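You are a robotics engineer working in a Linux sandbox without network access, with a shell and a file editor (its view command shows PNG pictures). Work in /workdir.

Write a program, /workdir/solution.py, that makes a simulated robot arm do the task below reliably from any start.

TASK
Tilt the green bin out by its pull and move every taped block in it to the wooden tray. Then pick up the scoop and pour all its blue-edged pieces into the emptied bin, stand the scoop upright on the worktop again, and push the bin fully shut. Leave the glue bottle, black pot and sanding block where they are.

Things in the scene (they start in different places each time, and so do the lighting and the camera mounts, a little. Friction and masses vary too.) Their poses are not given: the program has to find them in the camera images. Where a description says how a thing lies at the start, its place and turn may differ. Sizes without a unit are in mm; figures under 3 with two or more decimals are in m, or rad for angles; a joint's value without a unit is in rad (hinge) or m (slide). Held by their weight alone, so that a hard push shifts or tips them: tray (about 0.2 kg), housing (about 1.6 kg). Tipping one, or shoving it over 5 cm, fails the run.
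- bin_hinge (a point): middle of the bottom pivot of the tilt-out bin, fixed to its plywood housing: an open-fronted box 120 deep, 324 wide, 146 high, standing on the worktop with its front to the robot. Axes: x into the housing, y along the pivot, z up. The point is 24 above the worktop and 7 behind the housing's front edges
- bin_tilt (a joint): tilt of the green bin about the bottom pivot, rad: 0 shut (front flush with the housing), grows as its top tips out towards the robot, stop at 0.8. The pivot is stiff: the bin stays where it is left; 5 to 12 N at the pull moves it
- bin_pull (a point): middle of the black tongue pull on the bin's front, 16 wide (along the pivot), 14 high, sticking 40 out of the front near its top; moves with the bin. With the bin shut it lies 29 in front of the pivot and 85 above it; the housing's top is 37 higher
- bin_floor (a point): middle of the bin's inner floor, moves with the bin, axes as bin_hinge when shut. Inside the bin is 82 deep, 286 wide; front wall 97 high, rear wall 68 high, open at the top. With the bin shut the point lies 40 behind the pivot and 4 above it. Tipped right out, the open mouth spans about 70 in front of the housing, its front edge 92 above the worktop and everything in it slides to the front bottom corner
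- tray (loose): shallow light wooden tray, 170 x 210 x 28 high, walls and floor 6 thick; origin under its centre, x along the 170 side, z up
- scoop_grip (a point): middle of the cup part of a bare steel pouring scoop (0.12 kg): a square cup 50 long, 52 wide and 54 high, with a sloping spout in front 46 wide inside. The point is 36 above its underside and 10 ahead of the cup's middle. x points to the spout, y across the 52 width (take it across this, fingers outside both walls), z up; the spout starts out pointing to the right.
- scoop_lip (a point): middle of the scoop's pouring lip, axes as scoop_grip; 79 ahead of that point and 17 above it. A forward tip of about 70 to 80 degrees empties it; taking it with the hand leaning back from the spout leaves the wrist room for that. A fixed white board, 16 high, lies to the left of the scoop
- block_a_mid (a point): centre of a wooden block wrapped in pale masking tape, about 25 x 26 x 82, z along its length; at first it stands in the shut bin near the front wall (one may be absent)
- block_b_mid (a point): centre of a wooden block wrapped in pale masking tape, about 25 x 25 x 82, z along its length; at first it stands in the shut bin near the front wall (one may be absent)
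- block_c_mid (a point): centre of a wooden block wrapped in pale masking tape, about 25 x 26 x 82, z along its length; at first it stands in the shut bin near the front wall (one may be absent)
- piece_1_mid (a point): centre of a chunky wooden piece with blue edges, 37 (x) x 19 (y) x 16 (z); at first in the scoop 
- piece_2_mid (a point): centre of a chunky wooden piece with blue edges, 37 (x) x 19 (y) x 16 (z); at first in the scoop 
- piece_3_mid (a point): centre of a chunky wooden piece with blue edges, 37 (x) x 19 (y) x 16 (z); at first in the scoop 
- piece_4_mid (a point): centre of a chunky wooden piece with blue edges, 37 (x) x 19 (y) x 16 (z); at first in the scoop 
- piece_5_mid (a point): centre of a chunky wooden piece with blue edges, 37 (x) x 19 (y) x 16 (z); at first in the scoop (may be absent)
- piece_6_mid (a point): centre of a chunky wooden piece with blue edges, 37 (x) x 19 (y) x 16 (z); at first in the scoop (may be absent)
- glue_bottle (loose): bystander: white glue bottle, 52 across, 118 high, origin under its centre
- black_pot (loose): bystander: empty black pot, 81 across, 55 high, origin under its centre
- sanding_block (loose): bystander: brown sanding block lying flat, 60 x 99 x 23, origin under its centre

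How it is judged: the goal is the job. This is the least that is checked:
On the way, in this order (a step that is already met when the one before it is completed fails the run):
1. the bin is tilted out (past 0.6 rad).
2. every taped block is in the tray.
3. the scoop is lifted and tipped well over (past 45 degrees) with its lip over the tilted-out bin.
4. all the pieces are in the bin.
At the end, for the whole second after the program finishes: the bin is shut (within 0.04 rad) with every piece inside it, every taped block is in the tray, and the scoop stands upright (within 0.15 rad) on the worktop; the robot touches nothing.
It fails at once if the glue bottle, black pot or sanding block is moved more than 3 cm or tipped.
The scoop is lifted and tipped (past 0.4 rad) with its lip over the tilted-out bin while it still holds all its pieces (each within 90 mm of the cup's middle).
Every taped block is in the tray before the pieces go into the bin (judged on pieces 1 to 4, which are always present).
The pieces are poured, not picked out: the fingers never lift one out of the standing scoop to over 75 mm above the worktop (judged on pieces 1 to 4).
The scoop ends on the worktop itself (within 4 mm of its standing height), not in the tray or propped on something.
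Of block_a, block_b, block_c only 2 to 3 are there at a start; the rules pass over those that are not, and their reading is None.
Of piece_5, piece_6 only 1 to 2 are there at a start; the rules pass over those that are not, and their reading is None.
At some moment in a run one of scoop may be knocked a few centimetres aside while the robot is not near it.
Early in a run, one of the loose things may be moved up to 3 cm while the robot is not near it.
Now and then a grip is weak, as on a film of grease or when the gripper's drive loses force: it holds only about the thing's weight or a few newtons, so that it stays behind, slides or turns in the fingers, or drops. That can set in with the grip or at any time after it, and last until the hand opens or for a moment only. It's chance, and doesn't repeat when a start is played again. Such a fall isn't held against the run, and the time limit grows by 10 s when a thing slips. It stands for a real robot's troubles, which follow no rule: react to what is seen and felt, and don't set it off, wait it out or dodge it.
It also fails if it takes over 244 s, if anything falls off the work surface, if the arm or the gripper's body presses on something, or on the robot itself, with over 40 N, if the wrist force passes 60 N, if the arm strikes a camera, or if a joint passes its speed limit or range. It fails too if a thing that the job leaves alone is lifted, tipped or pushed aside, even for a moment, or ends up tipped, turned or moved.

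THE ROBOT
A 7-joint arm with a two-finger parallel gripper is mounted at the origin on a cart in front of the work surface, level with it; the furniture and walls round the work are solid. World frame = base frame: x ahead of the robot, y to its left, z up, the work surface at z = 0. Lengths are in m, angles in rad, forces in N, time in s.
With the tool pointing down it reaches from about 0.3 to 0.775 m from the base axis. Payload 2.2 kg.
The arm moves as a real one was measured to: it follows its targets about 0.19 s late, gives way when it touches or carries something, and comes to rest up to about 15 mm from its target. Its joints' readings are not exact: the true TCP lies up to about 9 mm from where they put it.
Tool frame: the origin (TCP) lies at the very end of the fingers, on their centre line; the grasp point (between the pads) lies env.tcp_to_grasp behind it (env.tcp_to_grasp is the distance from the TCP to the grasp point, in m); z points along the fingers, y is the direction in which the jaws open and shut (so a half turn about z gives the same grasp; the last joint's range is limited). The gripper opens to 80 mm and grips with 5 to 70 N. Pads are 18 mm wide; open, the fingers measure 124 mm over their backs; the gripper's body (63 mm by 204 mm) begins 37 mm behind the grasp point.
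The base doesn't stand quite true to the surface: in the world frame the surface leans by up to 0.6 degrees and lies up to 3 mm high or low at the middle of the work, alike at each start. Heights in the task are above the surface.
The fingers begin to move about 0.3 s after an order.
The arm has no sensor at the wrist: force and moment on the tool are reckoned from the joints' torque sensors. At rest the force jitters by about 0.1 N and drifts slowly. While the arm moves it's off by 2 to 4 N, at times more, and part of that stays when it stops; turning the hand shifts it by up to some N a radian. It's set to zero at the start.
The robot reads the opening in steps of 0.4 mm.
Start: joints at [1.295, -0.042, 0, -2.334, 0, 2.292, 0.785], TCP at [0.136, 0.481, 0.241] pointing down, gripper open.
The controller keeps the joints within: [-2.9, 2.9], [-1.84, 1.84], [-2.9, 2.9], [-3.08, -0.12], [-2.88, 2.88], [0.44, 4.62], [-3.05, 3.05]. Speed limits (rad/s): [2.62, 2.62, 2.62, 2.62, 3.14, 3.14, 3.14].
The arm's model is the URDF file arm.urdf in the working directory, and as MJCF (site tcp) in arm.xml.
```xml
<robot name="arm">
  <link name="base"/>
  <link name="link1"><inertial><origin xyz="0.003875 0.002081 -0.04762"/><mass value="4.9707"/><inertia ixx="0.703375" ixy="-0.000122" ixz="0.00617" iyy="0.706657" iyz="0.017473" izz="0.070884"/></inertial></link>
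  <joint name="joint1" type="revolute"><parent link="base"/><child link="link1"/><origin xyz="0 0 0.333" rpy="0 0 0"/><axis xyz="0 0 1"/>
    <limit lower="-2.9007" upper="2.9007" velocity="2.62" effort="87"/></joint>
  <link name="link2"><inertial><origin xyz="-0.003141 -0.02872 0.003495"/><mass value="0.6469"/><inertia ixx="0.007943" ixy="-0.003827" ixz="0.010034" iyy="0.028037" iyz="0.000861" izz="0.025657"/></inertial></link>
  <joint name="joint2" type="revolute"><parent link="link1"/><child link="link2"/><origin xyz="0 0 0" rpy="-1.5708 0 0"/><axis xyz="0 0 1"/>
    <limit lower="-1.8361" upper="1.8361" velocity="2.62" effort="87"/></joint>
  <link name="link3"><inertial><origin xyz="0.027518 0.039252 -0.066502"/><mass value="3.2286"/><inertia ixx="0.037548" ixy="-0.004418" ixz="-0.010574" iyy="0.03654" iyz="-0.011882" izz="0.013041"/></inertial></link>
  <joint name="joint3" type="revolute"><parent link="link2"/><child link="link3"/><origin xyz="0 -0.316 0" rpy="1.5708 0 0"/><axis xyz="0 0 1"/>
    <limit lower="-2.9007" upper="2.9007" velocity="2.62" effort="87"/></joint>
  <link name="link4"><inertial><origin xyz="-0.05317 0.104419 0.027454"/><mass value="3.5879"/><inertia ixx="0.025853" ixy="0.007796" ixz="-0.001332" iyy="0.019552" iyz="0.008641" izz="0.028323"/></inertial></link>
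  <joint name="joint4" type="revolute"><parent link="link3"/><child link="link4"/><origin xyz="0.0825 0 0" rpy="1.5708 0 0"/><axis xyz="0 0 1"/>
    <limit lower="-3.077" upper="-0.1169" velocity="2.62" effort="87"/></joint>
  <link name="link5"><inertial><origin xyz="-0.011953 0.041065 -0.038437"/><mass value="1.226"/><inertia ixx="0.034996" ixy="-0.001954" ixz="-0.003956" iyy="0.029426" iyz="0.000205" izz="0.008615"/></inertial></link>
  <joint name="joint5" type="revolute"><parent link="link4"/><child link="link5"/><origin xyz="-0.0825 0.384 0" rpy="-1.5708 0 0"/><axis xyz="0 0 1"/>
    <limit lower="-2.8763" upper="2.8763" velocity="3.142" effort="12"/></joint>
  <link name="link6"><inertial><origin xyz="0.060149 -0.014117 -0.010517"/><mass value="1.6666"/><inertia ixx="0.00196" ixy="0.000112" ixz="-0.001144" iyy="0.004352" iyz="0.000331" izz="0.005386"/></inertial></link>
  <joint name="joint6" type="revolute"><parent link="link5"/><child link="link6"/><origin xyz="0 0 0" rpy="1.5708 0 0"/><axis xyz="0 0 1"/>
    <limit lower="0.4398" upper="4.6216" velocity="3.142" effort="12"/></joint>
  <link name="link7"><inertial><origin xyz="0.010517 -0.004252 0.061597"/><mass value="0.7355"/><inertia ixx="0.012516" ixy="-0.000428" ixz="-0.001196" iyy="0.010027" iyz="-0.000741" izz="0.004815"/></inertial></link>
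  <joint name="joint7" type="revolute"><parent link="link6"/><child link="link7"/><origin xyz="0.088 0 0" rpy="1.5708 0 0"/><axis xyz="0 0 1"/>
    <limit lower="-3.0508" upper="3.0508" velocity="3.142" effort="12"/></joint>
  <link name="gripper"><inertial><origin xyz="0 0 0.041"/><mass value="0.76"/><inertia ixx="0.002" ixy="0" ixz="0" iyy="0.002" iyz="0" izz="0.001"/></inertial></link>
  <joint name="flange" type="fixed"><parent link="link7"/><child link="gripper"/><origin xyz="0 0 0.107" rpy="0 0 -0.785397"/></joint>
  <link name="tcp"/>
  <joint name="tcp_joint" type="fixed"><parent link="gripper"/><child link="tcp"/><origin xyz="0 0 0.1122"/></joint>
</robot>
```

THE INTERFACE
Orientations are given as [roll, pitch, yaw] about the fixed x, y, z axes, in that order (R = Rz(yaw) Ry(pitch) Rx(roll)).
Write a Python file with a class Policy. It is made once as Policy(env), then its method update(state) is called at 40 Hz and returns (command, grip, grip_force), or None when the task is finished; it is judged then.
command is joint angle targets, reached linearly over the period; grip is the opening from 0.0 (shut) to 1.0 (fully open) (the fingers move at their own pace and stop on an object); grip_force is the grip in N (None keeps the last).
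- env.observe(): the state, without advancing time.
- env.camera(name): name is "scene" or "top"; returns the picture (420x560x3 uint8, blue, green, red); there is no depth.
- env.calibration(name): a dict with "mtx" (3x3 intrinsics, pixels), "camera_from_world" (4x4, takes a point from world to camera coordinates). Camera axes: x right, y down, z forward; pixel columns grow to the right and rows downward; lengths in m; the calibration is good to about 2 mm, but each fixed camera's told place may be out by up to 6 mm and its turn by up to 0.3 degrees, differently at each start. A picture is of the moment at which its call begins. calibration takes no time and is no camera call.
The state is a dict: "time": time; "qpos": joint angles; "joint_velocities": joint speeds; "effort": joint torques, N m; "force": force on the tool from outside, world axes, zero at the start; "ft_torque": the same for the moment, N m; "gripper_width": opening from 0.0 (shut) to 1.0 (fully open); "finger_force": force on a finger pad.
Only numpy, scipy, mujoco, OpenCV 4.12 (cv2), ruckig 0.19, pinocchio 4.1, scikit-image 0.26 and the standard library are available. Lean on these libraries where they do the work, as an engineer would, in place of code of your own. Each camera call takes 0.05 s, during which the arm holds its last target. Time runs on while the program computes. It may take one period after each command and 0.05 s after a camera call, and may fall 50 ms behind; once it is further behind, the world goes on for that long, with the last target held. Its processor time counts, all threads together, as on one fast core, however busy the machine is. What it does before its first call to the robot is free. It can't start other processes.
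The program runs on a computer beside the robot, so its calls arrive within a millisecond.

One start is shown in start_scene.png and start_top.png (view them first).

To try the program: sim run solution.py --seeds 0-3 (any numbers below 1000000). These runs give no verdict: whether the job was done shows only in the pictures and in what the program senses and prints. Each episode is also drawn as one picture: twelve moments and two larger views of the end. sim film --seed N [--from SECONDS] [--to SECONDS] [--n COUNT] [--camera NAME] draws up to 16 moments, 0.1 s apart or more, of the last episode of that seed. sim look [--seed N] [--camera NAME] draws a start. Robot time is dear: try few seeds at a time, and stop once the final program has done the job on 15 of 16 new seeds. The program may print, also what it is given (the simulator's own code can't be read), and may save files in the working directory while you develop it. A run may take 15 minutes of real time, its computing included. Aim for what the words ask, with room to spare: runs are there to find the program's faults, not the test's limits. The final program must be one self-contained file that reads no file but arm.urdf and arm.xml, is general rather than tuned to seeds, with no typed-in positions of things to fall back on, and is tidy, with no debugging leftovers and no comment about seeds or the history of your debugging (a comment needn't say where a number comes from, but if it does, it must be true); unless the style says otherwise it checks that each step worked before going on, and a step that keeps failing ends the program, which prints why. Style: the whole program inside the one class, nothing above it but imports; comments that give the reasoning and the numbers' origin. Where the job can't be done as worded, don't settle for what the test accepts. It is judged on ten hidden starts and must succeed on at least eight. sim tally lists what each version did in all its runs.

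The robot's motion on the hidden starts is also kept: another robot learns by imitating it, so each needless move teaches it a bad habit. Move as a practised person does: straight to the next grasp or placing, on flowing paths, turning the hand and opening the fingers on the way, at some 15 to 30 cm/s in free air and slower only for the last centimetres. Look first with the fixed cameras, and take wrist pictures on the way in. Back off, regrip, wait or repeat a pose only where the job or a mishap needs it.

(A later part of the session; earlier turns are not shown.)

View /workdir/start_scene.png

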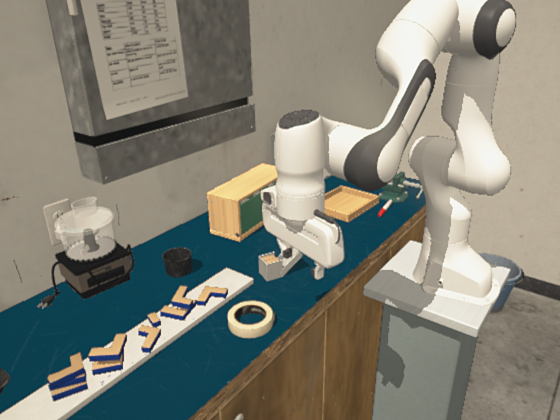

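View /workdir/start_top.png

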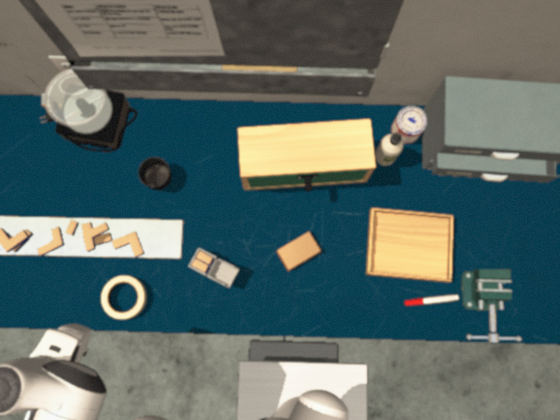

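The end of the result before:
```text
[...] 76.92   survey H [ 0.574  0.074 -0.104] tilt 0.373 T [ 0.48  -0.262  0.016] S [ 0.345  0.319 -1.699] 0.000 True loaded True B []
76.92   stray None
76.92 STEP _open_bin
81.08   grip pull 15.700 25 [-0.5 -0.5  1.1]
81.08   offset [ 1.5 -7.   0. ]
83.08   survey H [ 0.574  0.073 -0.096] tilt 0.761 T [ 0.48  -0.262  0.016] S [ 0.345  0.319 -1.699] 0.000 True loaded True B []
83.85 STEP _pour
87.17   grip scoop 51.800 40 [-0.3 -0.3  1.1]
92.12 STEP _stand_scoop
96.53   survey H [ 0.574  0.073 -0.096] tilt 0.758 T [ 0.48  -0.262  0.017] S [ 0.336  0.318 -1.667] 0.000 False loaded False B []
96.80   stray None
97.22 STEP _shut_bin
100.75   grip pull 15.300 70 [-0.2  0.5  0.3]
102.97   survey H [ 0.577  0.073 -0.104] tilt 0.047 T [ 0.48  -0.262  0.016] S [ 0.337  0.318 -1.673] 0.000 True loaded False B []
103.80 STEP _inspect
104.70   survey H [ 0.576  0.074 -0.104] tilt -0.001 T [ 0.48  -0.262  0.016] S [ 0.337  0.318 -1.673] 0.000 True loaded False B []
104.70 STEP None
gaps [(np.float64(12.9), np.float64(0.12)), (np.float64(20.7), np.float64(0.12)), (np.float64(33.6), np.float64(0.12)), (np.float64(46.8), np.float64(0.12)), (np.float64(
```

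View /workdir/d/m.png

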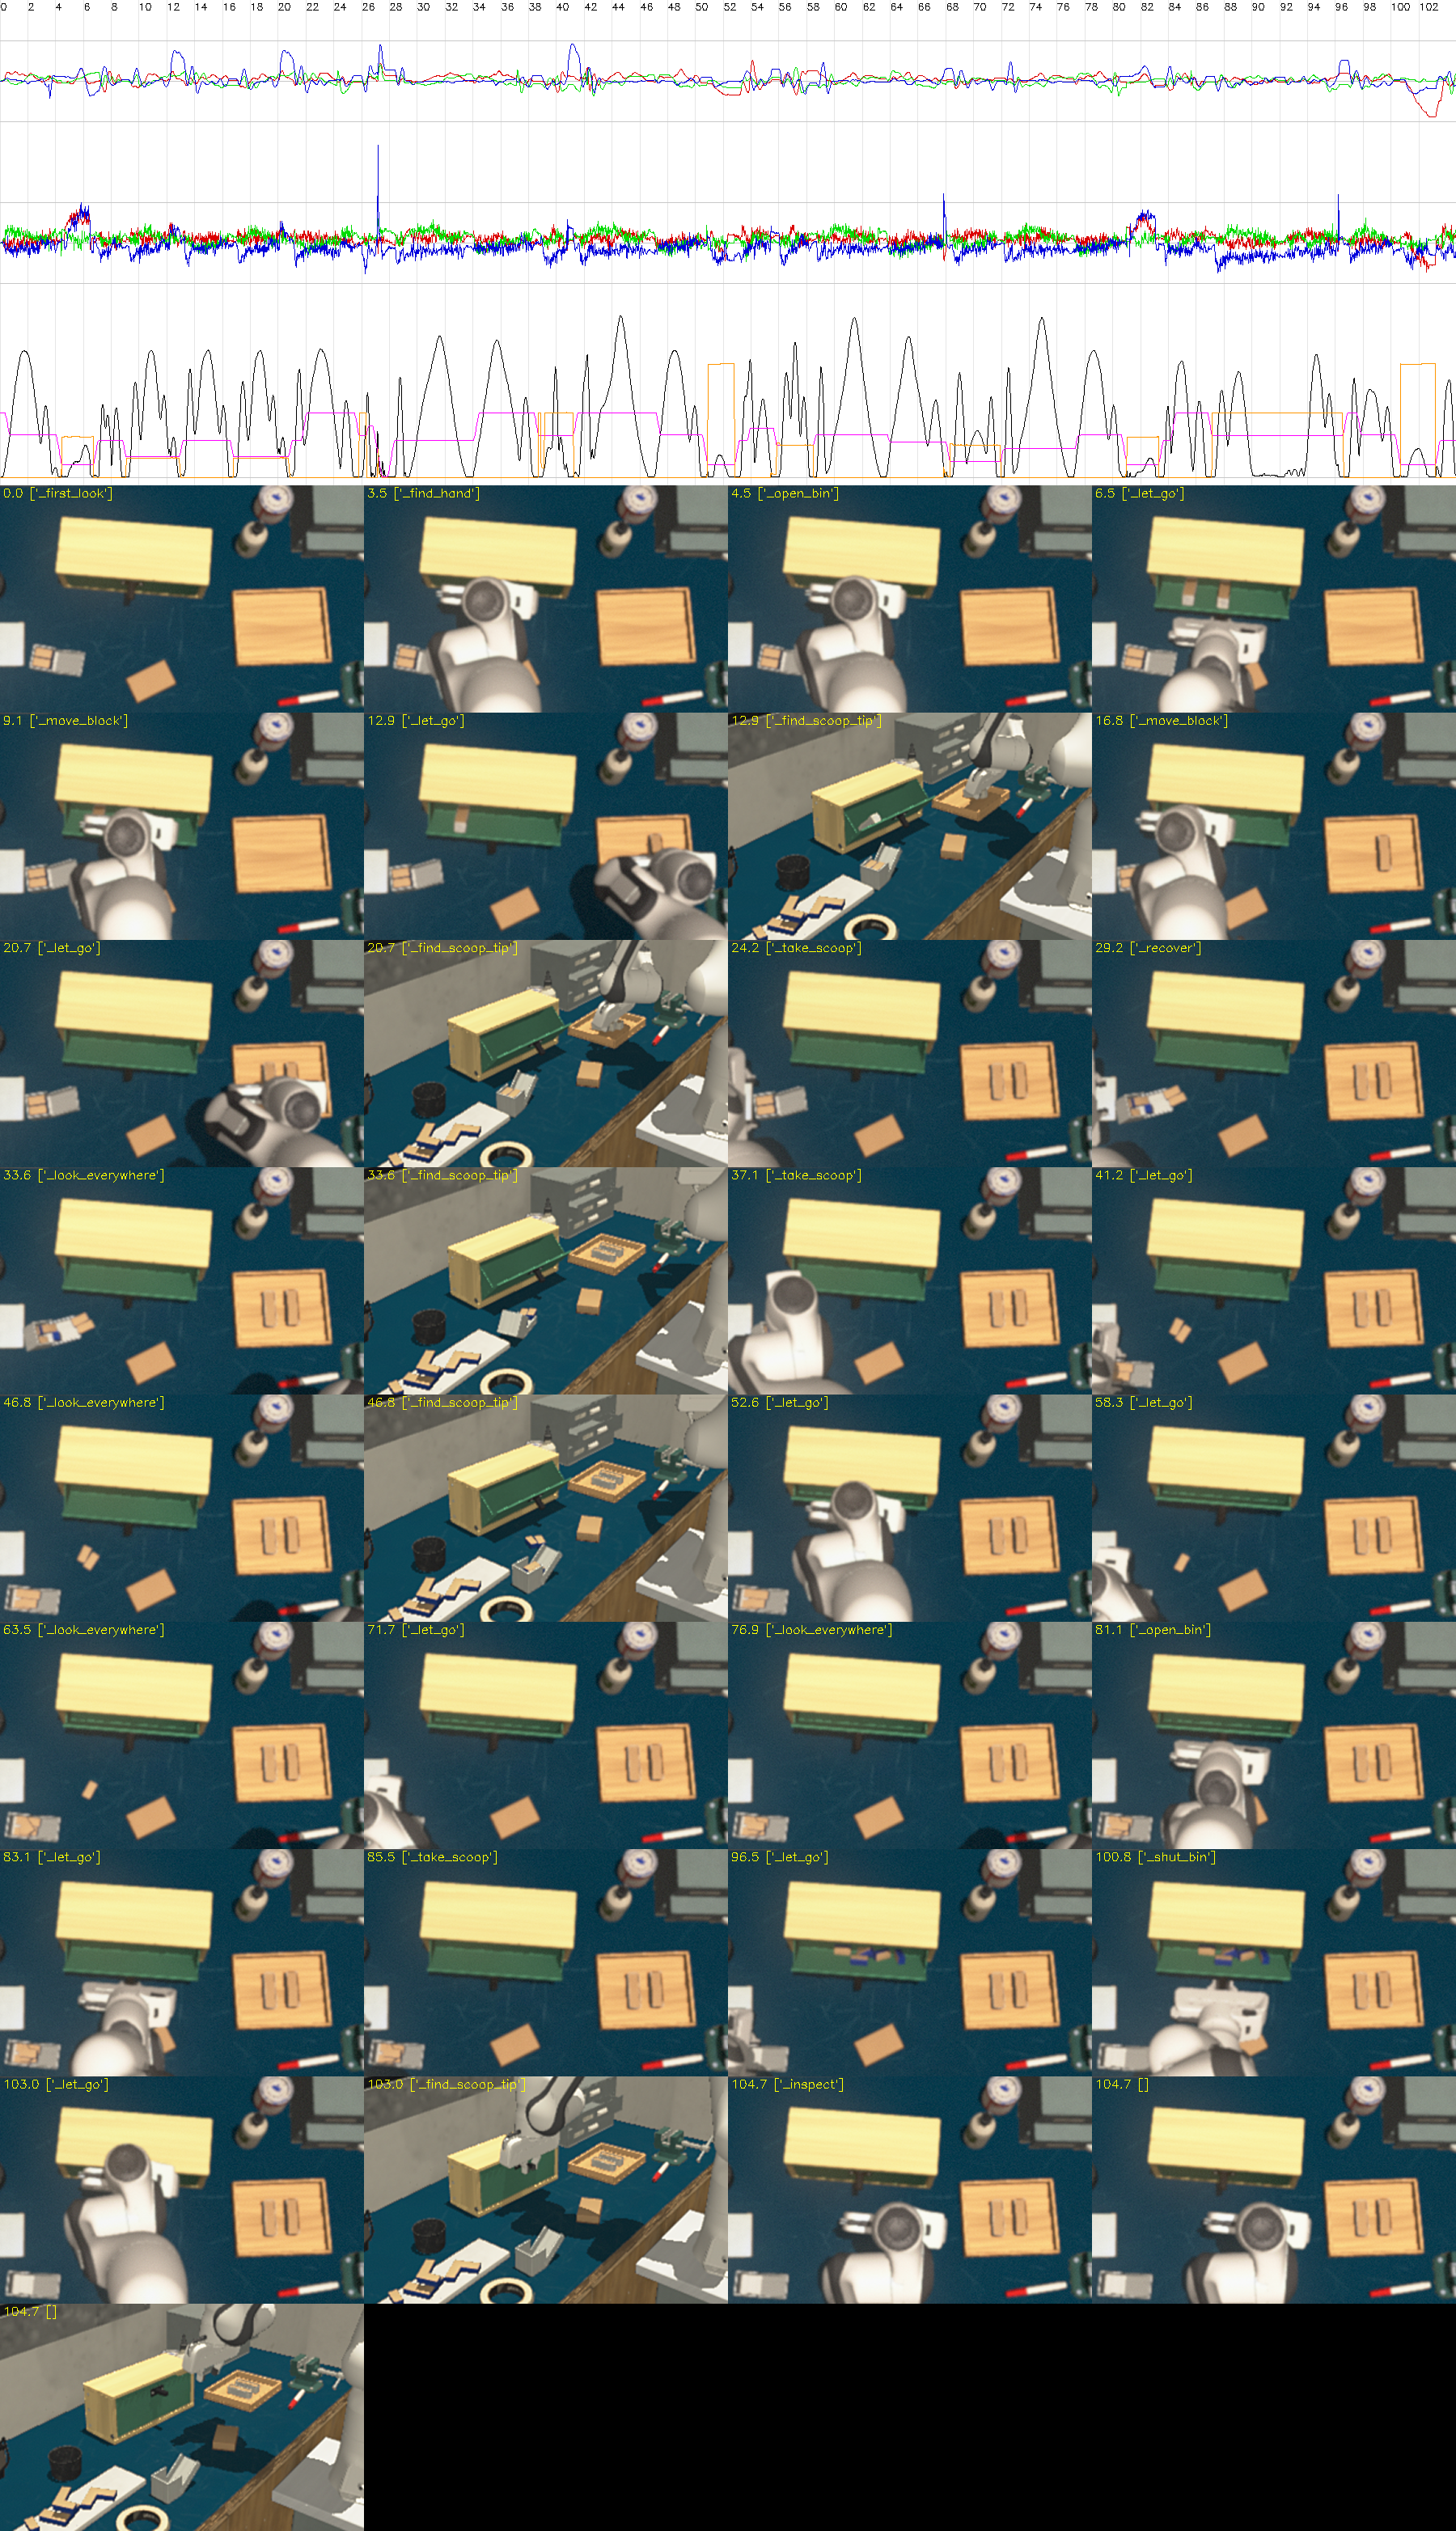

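```bash
cd /workdir && awk 'length>120{print FILENAME": "FNR": "length}' solution.py; python3 -m pyflakes solution.py 2>&1 | head; for n in $(grep -oP "def \K\w+" solution.py | sort -u) $(grep -oP "^    \K[A-Z_]+(?= =)" solution.py); do c=$(grep -cw "$n" solution.py); [ $c -lt 2 ] && echo unused $n; done; sed -n 66,240p solution.py; sed -n 528,720p solution.py
```

```text
unused __init__

    def __init__(self, env):
        self.env = env
        self.model = pin.buildModelFromUrdf("arm.urdf")
        self.model.armature = self.ARMATURE
        self.data = self.model.createData()
        self.tcp = self.model.getFrameId("tcp")
        self.flange = self.model.getFrameId("gripper")
        x, y, z = self.HAND_BODY
        self.body_points = self._corners((np.linspace(*x, 3), np.linspace(*y, 18), np.linspace(*z, 3)))

        self.strokes = []  # overlapping joint-space moves still under way
        self.pace = 1.0  # rate of the strokes' clock, run down to brake
        self.qd = np.zeros(7)
        self.bias = np.zeros(7)  # integrated torque error
        self.push = np.zeros(3)  # force to exert on what is held
        self.yielding = False  # in contact: no position feedback, so that the arm stays soft
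        self.exact_lean = False
        self.opening, self.squeeze = 0.08, 25.0
        self.held, self.held_width = None, 0.0
        self.forces = collections.deque(maxlen=2)  # one high reading alone is just the click of a touchdown
        self.guarding = True
        self.needs_firm_grip = False

        self.glare = None
        self.offset = np.zeros(3)
        self.hand_seen = False
        self.housing = self.tray = self.scoop = self.sanding_block = None
        self.tilt = 0.0
        self.scoop_tip, self.tip_known = 0.0, True
        self.loaded = True  # the scoop has pieces in it
        self.poured = self.may_have_spilt = False
        self.block_count = 0
        self.blocks = []  # places along the pivot of the blocks in the bin
        self.laid = []  # places along the tray's y of the blocks in the tray
        self.stray = None  # (shape, pose) of a block or piece lying on the worktop
        self.inspected = False
        self.job = self._job()

    def update(self, state):
        self.state = state
        self.forces.append(np.linalg.norm(state["force"]))
        try:
            return next(self.job, None)
        except self.Failure as why:
            print(f"Stopped: {why}.")
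            return None

    # ------------------------------------------------------------------ the job

    def _job(self):
        self.q = self.q_goal = np.array(self.state["qpos"])
        self.goal = self._fk(self.q)
        self.plan = collections.deque([self.q] * (self.DEAD_TICKS + 1), self.DEAD_TICKS + 1)
        self._first_look()
        tries = collections.Counter()
        while step := self._next_step():
            name = step.__name__.strip("_").replace("_", " ")
            tries[name] += 1
            if tries[name] > self.TRIES + {"move block": 3, "fetch stray": 8, "stand scoop": 2}.get(name, 0):
                raise self.Failure(f"the step '{name}' keeps failing")
            self.exact_lean = step in (self._shift_scoop, self._pour, self._stand_scoop, self._fetch_stray)
            try:
                yield from step()
            except self.Mishap as why:
                print(f"{self.state['time']:.1f} s, {name}: {why}.")
                try:
                    yield from self._recover()
                except self.Mishap as why:
                    raise self.Failure(f"while backing away, {why}")
        print("Done: blocks in the tray, pieces in the shut bin, scoop upright.")

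    def _next_step(self):
        if self.held == "scoop":
            return self._stand_scoop
        if self.may_have_spilt and not self.scoop_tip:
            return self._look_everywhere
        is_open = self.tilt > 0.68
        if self.stray and not (self.loaded and self.scoop_tip):
            if self._stray_grasp(self.tilt)[0] < 0 and is_open:
                return self._tuck_bin
            into_bin = self.stray[0] is not self.BLOCK and self.poured
            return self._open_bin if into_bin and self.tilt < 0.25 else self._fetch_stray
        if self.loaded:
            if is_open and self.blocks:
                return self._move_block
            if is_open and len(self.laid) < self.block_count:
                raise self.Failure("a block is neither in the bin nor in the tray, nor in sight on the worktop")
            # The hand's long body reaches over the open bin when it takes a scoop that stands close to it.
            # Such a scoop is moved aside first. Once the bin is open, a slighter margin has to do.
            if self.tilt > 0.15 and self._scoop_grasp(self.tilt)[0] < -0.003:
                return self._tuck_bin
            room = min(self._scoop_grasp(self.FULL_TILT)[0], self._clearance(self._scoop_points(), self.FULL_TILT))
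            if self.scoop_tip or (not is_open and room < 0.008):
                return self._shift_scoop
            return self._pour if is_open else self._open_bin
        if self.tilt > 0.03:
            return self._shut_bin
        if self.scoop_tip:
            return self._shift_scoop
        return None if self.inspected else self._inspect

    def _recover(self):
        """Come to rest, get the hand out of the way, and find out where things are now."""
        dropped = self.held
        self.guarding = self.needs_firm_grip = False
        if not self.held:
            self.opening = self._width()
        yield from self._brake()
        self.guarding = True
        if self.held == "scoop" and self._width() > self.held_width - 0.008:
            return
        self.held = None
        self.opening = max(self.opening, min(self._width() + 0.02, 0.08), 0.046)
        yield from self._wait_for_fingers()
        pos, rot = self.goal
        way_out = np.array([0, 0, 0.5]) - rot[:, 2]
        pos = pos + way_out * max(0.175 - pos[2], 0) / way_out[2]
        yield from self._move(pos, rot, speed=0.12, until=0.5)
        # 125 mm in front of the pivot the hand hides neither the bin nor its pull.
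        x, y, _ = self._local(self.housing, pos)
        if x > -0.125 and abs(y) < 0.2:
            yield from self._move(self._place(self.housing, [-0.125, y, pos[2]]), rot)
        yield from self._rest(0.1)
        scoop = self.scoop
        found = self._survey()
        block_missing = self.tilt > 0.68 and len(self.blocks) + len(self.laid) < self.block_count
        scoop_fell = dropped == "scoop" and not (found and np.linalg.norm((self.scoop - scoop)[:2]) < 0.015)
        if not self.hand_seen:
            # A miss this early may come from the offset between camera and arm, so measure it now.
            yield from self._travel(self._place(self.housing, [-0.11, 0, 0.16]), self._hand(self.housing[2], 0.27))
            self._find_hand()
        if block_missing or scoop_fell or dropped == "piece" or self.stray:
            yield from self._look_everywhere()

    def _look_everywhere(self):
        """Swing the arm aside to the right, where it hides none of the work from either camera."""
        if self.goal[0][2] < 0.17:
            yield from self._move(self.goal[0] * [1, 1, 0] + [0, 0, 0.18], self.goal[1], speed=0.13, until=0.5)
        yield from self._travel(np.array([0.21, -0.38, 0.24]), self._hand(-0.9, 0))
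        yield from self._rest(0.1)
        if not self._survey(anywhere=True):
            raise self.Failure("the scoop is not standing anywhere on the worktop")
        if len(self.blocks) + len(self.laid) < self.block_count:
            self.laid = max(self.laid, self._blocks_in_tray(), key=len)
        self._find_stray()
        self.may_have_spilt = False

    def _inspect(self):
        """Draw back far enough for the camera to see the pull and the scoop, and check both."""
        yield from self._travel(self._place(self.housing, [-0.125, -0.09, 0.175]), self._hand(self.housing[2], 0.2))
        yield from self._rest(0.1)
        if not self._survey():
            yield from self._look_everywhere()
        self.inspected = True

    # ------------------------------------------------------------------ the bin

    def _take_pull(self, lean, squeeze):
        rot = self._hand(self.housing[2], lean)
        grasp = self._in_bin(self.PULL_GRASP)
        self.opening, self.squeeze = 0.052, squeeze
        way_in = self._hand(self.housing[2], min(lean, 0.55))[:, 2]
        yield from self._travel(grasp + self.offset - 0.09 * way_in, rot, until=0.7)
        yield from self._move(grasp + self.offset, rot, speed=0.09, until=0.8)
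        if not self.hand_seen:
            self._find_hand()
            yield from self._move(grasp + self.offset, rot, until=0.25)
        yield from self._grip("pull", 0.016)

    def _open_bin(self):
        """Tilt the bin out by pressing its pull down.

        The housing slides at about 6 N, which is less than a level pull needs. So the force points mostly down,
        which also pins the housing, and it grows until the bin follows. The pull turns between the pads, which
            yield from self._let_go(width + 0.016)
            yield from self._move(above, rot, speed=0.13, until=0.5)
        if shape is not self.BLOCK or len(self.blocks) + len(self.laid) < self.block_count:
            yield from self._look_everywhere()

    # -------------------------------------------------------------------- vision

    def _first_look(self):
        top, side = self.env.calibration("top"), self.env.calibration("scene")
        self.focal = top["mtx"][0][0]
        self.camera, self.side_camera = (np.asarray(c["mtx"]) @ np.asarray(c["camera_from_world"])[:3]
                                         for c in (top, side))
        self._look()
        self.bare_at_start = cv2.erode(self.bare, np.ones((3, 3)))
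        self._find_housing()
        self.rim_when_shut, self.pull_when_shut = self._rim_reading(), self._pull_reading()
        self._find_tray()
        self.clutter = 0
        self._find_scoop(anywhere=True)
        if self.tray is None or self.scoop is None:
            raise self.Failure("the tray or the scoop is not in sight")
        # The white board, with wooden shapes on it, can pass for a scoop that has tipped or is partly hidden.
        self.clutter = (self.red > 100) * (1 - self._silhouette(self._scoop_points(), 7))
        self._find_sanding_block()
        self._map_worktop()
        # The hand comes down over this strip with the pull. Only the scoop, tray or sanding block may be on it.
        strip = self._place(self.housing, self._corners((np.arange(-16, -8), np.arange(-8, 9), [0])) * 0.01)
        taken = np.maximum(self._room(self.room, strip), self._room(self.room_round_tray, strip)) == 0
        if self.sanding_block is not None and taken.sum() > 6:
            raise self.Failure("something that must be left alone stands where the hand has to pull the bin out")

    def _survey(self, anywhere=False):
        """Take a picture and update everything that shows in it; returns whether the scoop was seen."""
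        self._look()
        self._find_housing()
        self._find_tilt()
        self._find_tray()
        found = self._find_scoop(anywhere)
        if self.tilt > 0.68 and not self.poured:
            self._find_blocks()
        if found and self.held is None:
            self._map_worktop()
        return found

    def _look(self):
        """Take a picture and sort it by colour. The ratios hold in shadow, where brightness would not."""
        self.q_seen = np.array(self.env.observe()["qpos"])
        picture = cv2.GaussianBlur(self.env.camera("top"), (3, 3), 0.6).astype(np.float32)
        if self.glare is None:
            self.glare = self._measure_glare(picture)
        # Light adds about as the squares of the pixel values. The glare's colour was read from sample pictures.
        light = picture * picture
        glare = np.minimum(self.glare, light[..., 2])
        self.blue, self.green, self.red = (np.sqrt(np.maximum(light[..., k] - share * glare, 0))
                                           for k, share in enumerate((0.15, 0.45, 1.0)))
        # Read from sample pictures: the blue worktop is below -0.15, steel and tape near 0, wood above 0.1.
        self.warmth = (self.red - self.blue) / (self.red + self.blue + 10)
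        self.wood = self._ramp(self.warmth, 0.1, 0.16) * (self.red > 60)
        # The pieces' edges are a pure blue; the worktop's has much green in it.
        self.navy = (self.blue > 1.3 * self.green + 5) & (self.blue - self.green > 2 * (self.green - self.red) + 15)
        self.bare = ((self.warmth < -0.1) & (self.blue > self.green) & ~self.navy).astype(np.uint8)

        # What the arm may hide: generous tubes along its links, and the hand.
        pos, rot = self._fk(self.q_seen)
        chain = [self.data.oMi[joint].translation.copy() for joint in (2, 3, 4, 5, 7)] + [pos - 0.14 * rot[:, 2]]
        self.hidden = self._silhouette(self._corners(self.HAND_BODY[:2] + ((-0.1, 0.009),)) @ rot.T + pos)
        for a, b, radius in zip(chain, chain[1:], (0.09, 0.1, 0.105, 0.085, 0.06)):
            depth = min(self.camera[2] @ [*a, 1], self.camera[2] @ [*b, 1])
            ends = np.round(self._project(np.array([a, b]))).astype(int)
            cv2.line(self.hidden, tuple(ends[0]), tuple(ends[1]), 1, int(2 * radius * self.focal / depth))

    @staticmethod
    def _measure_glare(picture):
        """In some light an orange glare spreads from the bright wood. The worktop has next to no red of its own,
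        so the red on its dark, even patches measures the glare. What is below 25 levels does no harm."""
        blue, green, red = cv2.split(cv2.blur(picture, (3, 3)))
        floor = cv2.morphologyEx(red, cv2.MORPH_OPEN, np.ones((25, 25)))
        even = cv2.morphologyEx(red, cv2.MORPH_GRADIENT, np.ones((5, 5))) < 22
        not_wood = (blue > 0.68 * green) | (red < 60)
        worktop = (even & not_wood & (red < np.minimum(floor + 12, 160)) & (blue < 105)).astype(np.float32)
        total, weight = (cv2.GaussianBlur(image, (0, 0), 5) for image in (floor * floor * worktop, worktop))
        return np.maximum(total / (weight + 0.003) - 25 ** 2, 0)

    def _find_housing(self):
        guess = self.housing
        if guess is None:
            # Its top is so bright that the red channel saturates, which makes it look less warm than other wood.
            top = self._ramp(self.warmth, 0.04, 0.09) * (self.red > 120)
            score, guess = self._search([top], self._patches(self.HOUSING), (0.55, 0, self.HOUSING[2][1]), 0.42,
                                        np.arange(-0.4, 0.41, 0.08), 0.006)
            if score < 0.6:
                raise self.Failure("the housing is not in sight")
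        pose, match = self._fit_outline(self._corners(self.HOUSING)[1::2], guess, (8, 5, 3, 2))
        if match > 0.6 or self.housing is None:
            self.housing = pose

    def _find_tray(self):
        if self.tray is None:
            centre, reach, yaws = (0.5, -0.15), 0.35, np.arange(-0.6, 0.61, 0.1)
        else:
            centre, reach, yaws = self.tray[:2], 0.2, self.tray[2] + np.arange(-0.2, 0.21, 0.1)
        wood = self._ramp(self.warmth, 0.06, 0.12) * (self.red > 60) * (1 - self._housing_silhouette())
        score, guess = self._search([wood], self._patches(self.TRAY), (*centre, self.TRAY[2][1]), reach, yaws, 0.006)
        pose, match = self._fit_outline(self._corners(self.TRAY), guess)
        if score > 0.65 and match > 0.6:
            self.tray = pose

    def _find_sanding_block(self):
        """It is wooden too, and must never be taken for something that fell."""
        others = (self._housing_silhouette() | self._silhouette(self._place(self.tray, self._corners(self.TRAY)))
                  | self._silhouette(self._scoop_points()))
        centre, reach = ((0.45, 0), 0.25) if self.sanding_block is None else (self.sanding_block[:2], 0.12)
        score, guess = self._search([self.wood * (1 - others)], self._patches(self.SANDING_BLOCK),
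                                    (*centre, self.SANDING_BLOCK[2][1]), reach, np.arange(0, np.pi, 0.2), 0.005)
        if score > 0.6:
            self.sanding_block, _ = self._fit_outline(self._corners(self.SANDING_BLOCK), guess)

    def _find_scoop(self, anywhere=False):
        """Update the scoop's pose, whether it is upright and whether it is loaded; returns if all of it showed."""
        solid = self._ramp(self.warmth, -0.2, -0.08) * self._ramp(self.red, 40, 70) * (1 - self._housing_silhouette())
        solid *= 1 - self.clutter
        yaw = -np.pi / 2 if self.scoop is None else self.scoop[2]
        centre, reach, turn = ((0.45, 0.15), 0.32, 1.35) if anywhere else (self.scoop[:2], 0.14, 0.9)
        images, yaws = [solid, self.wood, solid * (1 - self.wood)], yaw + np.arange(-turn, turn + 0.01, 0.15)
        # Spans along the scoop: all of it, the pieces, and bare steel. Upright, that is the spout. Tipped, it is
        # the back wall, as pieces may have slid into the spout.
        spans = {0.0: ((-0.035, 0.079), (-0.03, 0.006), (0.025, 0.075)),
                 self.SPOUT_SLOPE: ((-0.024, 0.098), (0.014, 0.032), (-0.02, 0.002))}
        for tip in (self.scoop_tip, self.SPOUT_SLOPE - self.scoop_tip)[:1 + anywhere]:
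            whole, pieces, steel = spans[tip]
            patches = self._patches((whole, self.CUP[1])) + [(1, 0.5 * self.loaded, pieces, (-0.018, 0.018)),
                                                             (2, 1, steel, (-0.02, 0.02))]
            score, guess = self._search(images, patches, (*centre, 0.05), reach, yaws, 0.004)
            if score > 1.6:
                break
        else:
            return False
        # Capping the brightness makes the dark rim count as much as the bright pieces inside it.
        near = self._silhouette(self._place(guess, self._scoop_shape(0)), 15) & self.bare
        image = np.minimum(self.red, np.median(self.red[near > 0]) + 70) if near.any() else self.red
        pose, match = self._fit_outline(self._scoop_shape(tip), guess, (8, 5, 3, 2), image=image)
        inside = self._silhouette(self._place(pose, self._scoop_shape(tip)), 1) > 0
        change = 0.0 if self.scoop is None else np.linalg.norm((pose - self.scoop) * [1, 1, 0.08])
        if match < (0.6 if self.hidden[inside].mean() < 0.05 else 0.8):
            # Partly hidden by the arm: good enough only to show that it has been knocked.
            if match > 0.55 and 0.012 < change < 0.08 and self.loaded:
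                self.scoop, self.tip_known = pose, False
            return False
        self.scoop, self.scoop_tip = pose, tip
        # The scoop covers some 1100 pixels, and one piece at least 50 of them.
        self.loaded = not self.poured or ((self.wood > 0.5) | self.navy)[inside].sum() > 30
        if change > 0.005 or not self.tip_known:
            self._find_scoop_tip(image)
        return True

    def _find_scoop_tip(self, image):
        """From above, a scoop tipped onto its spout looks much like an upright one; the scene camera tells."""
        blue, green, red = cv2.split(self.env.camera("scene").astype(np.float32))
        steel = ((np.abs(red - blue) < 0.1 * (red + blue + 10)) & (red > 0.85 * green) & (red > 45)).astype(np.float32)
        spout = np.vstack([self._corners((self.CUP[0][1:], self.CUP[1], (0, 0.022))), self.SPOUT_END])
        options = []
        for tip in (0.0, self.SPOUT_SLOPE):
            middle = self._scoop_shape(self.scoop_tip).mean(0) - self._scoop_shape(tip).mean(0)
            guess = self.scoop + self._turn(self.scoop[2])[:, 0] * middle[0]
            pose, _ = self._fit_outline(self._scoop_shape(tip), guess, image=image)
            cup, ramp = (self._silhouette(self._place(pose, self._tipped(part, tip)), 1, self.side_camera)
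                         for part in (self._corners(self.CUP), spout))
            shape = cup | ramp
            ring = cv2.dilate(shape, np.ones((9, 9))) - shape
            x, y, w, h = cv2.boundingRect(ring)
            template = (shape / shape.sum() - ring / ring.sum())[y:y + h, x:x + w].astype(np.float32)
            # The two cameras may disagree by some 20 mm, which is 7 pixels here.
            score = cv2.matchTemplate(steel[y - 7:y + h + 7, x - 7:x + w + 7], template, cv2.TM_CCORR).max()
            options.append((score, tip, pose))
        (worse, _, _), (score, tip, pose) = sorted(options, key=lambda option: option[0])
        # In clear view the right pose scores about 0.9 and the wrong one 0.6; behind the arm neither scores well.
        self.tip_known = score > 0.68 and score > worse + 0.12
        if self.tip_known:
            self.scoop, self.scoop_tip = pose, tip

    def _find_hand(self):
        """Measure the offset between camera and arm, which can exceed 10 mm, on the hand's own outline."""
        self._look()
        pos, rot = self._fk(self.q_seen)
        # The left end of the hand's body shows clear of the wrist; in the pictures it is 40 mm thick.
        shape = self._corners(((-0.02, 0.02), (-0.099, 0.099), (-0.075, -0.042))) @ rot.T
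        pose, match = self._fit_outline(shape + [0, 0, pos[2]], [*(pos - self.offset)[:2], 0], (7, 4, 2),
                                        lambda points: (points - [0, 0, pos[2]]) @ rot[:, 1] < -0.072)
        offset = np.array([*(pos[:2] - pose[:2]), 0])
        if match > 0.55 and np.linalg.norm(offset) < 0.022:
            self.offset = offset
        self.hand_seen = True
```

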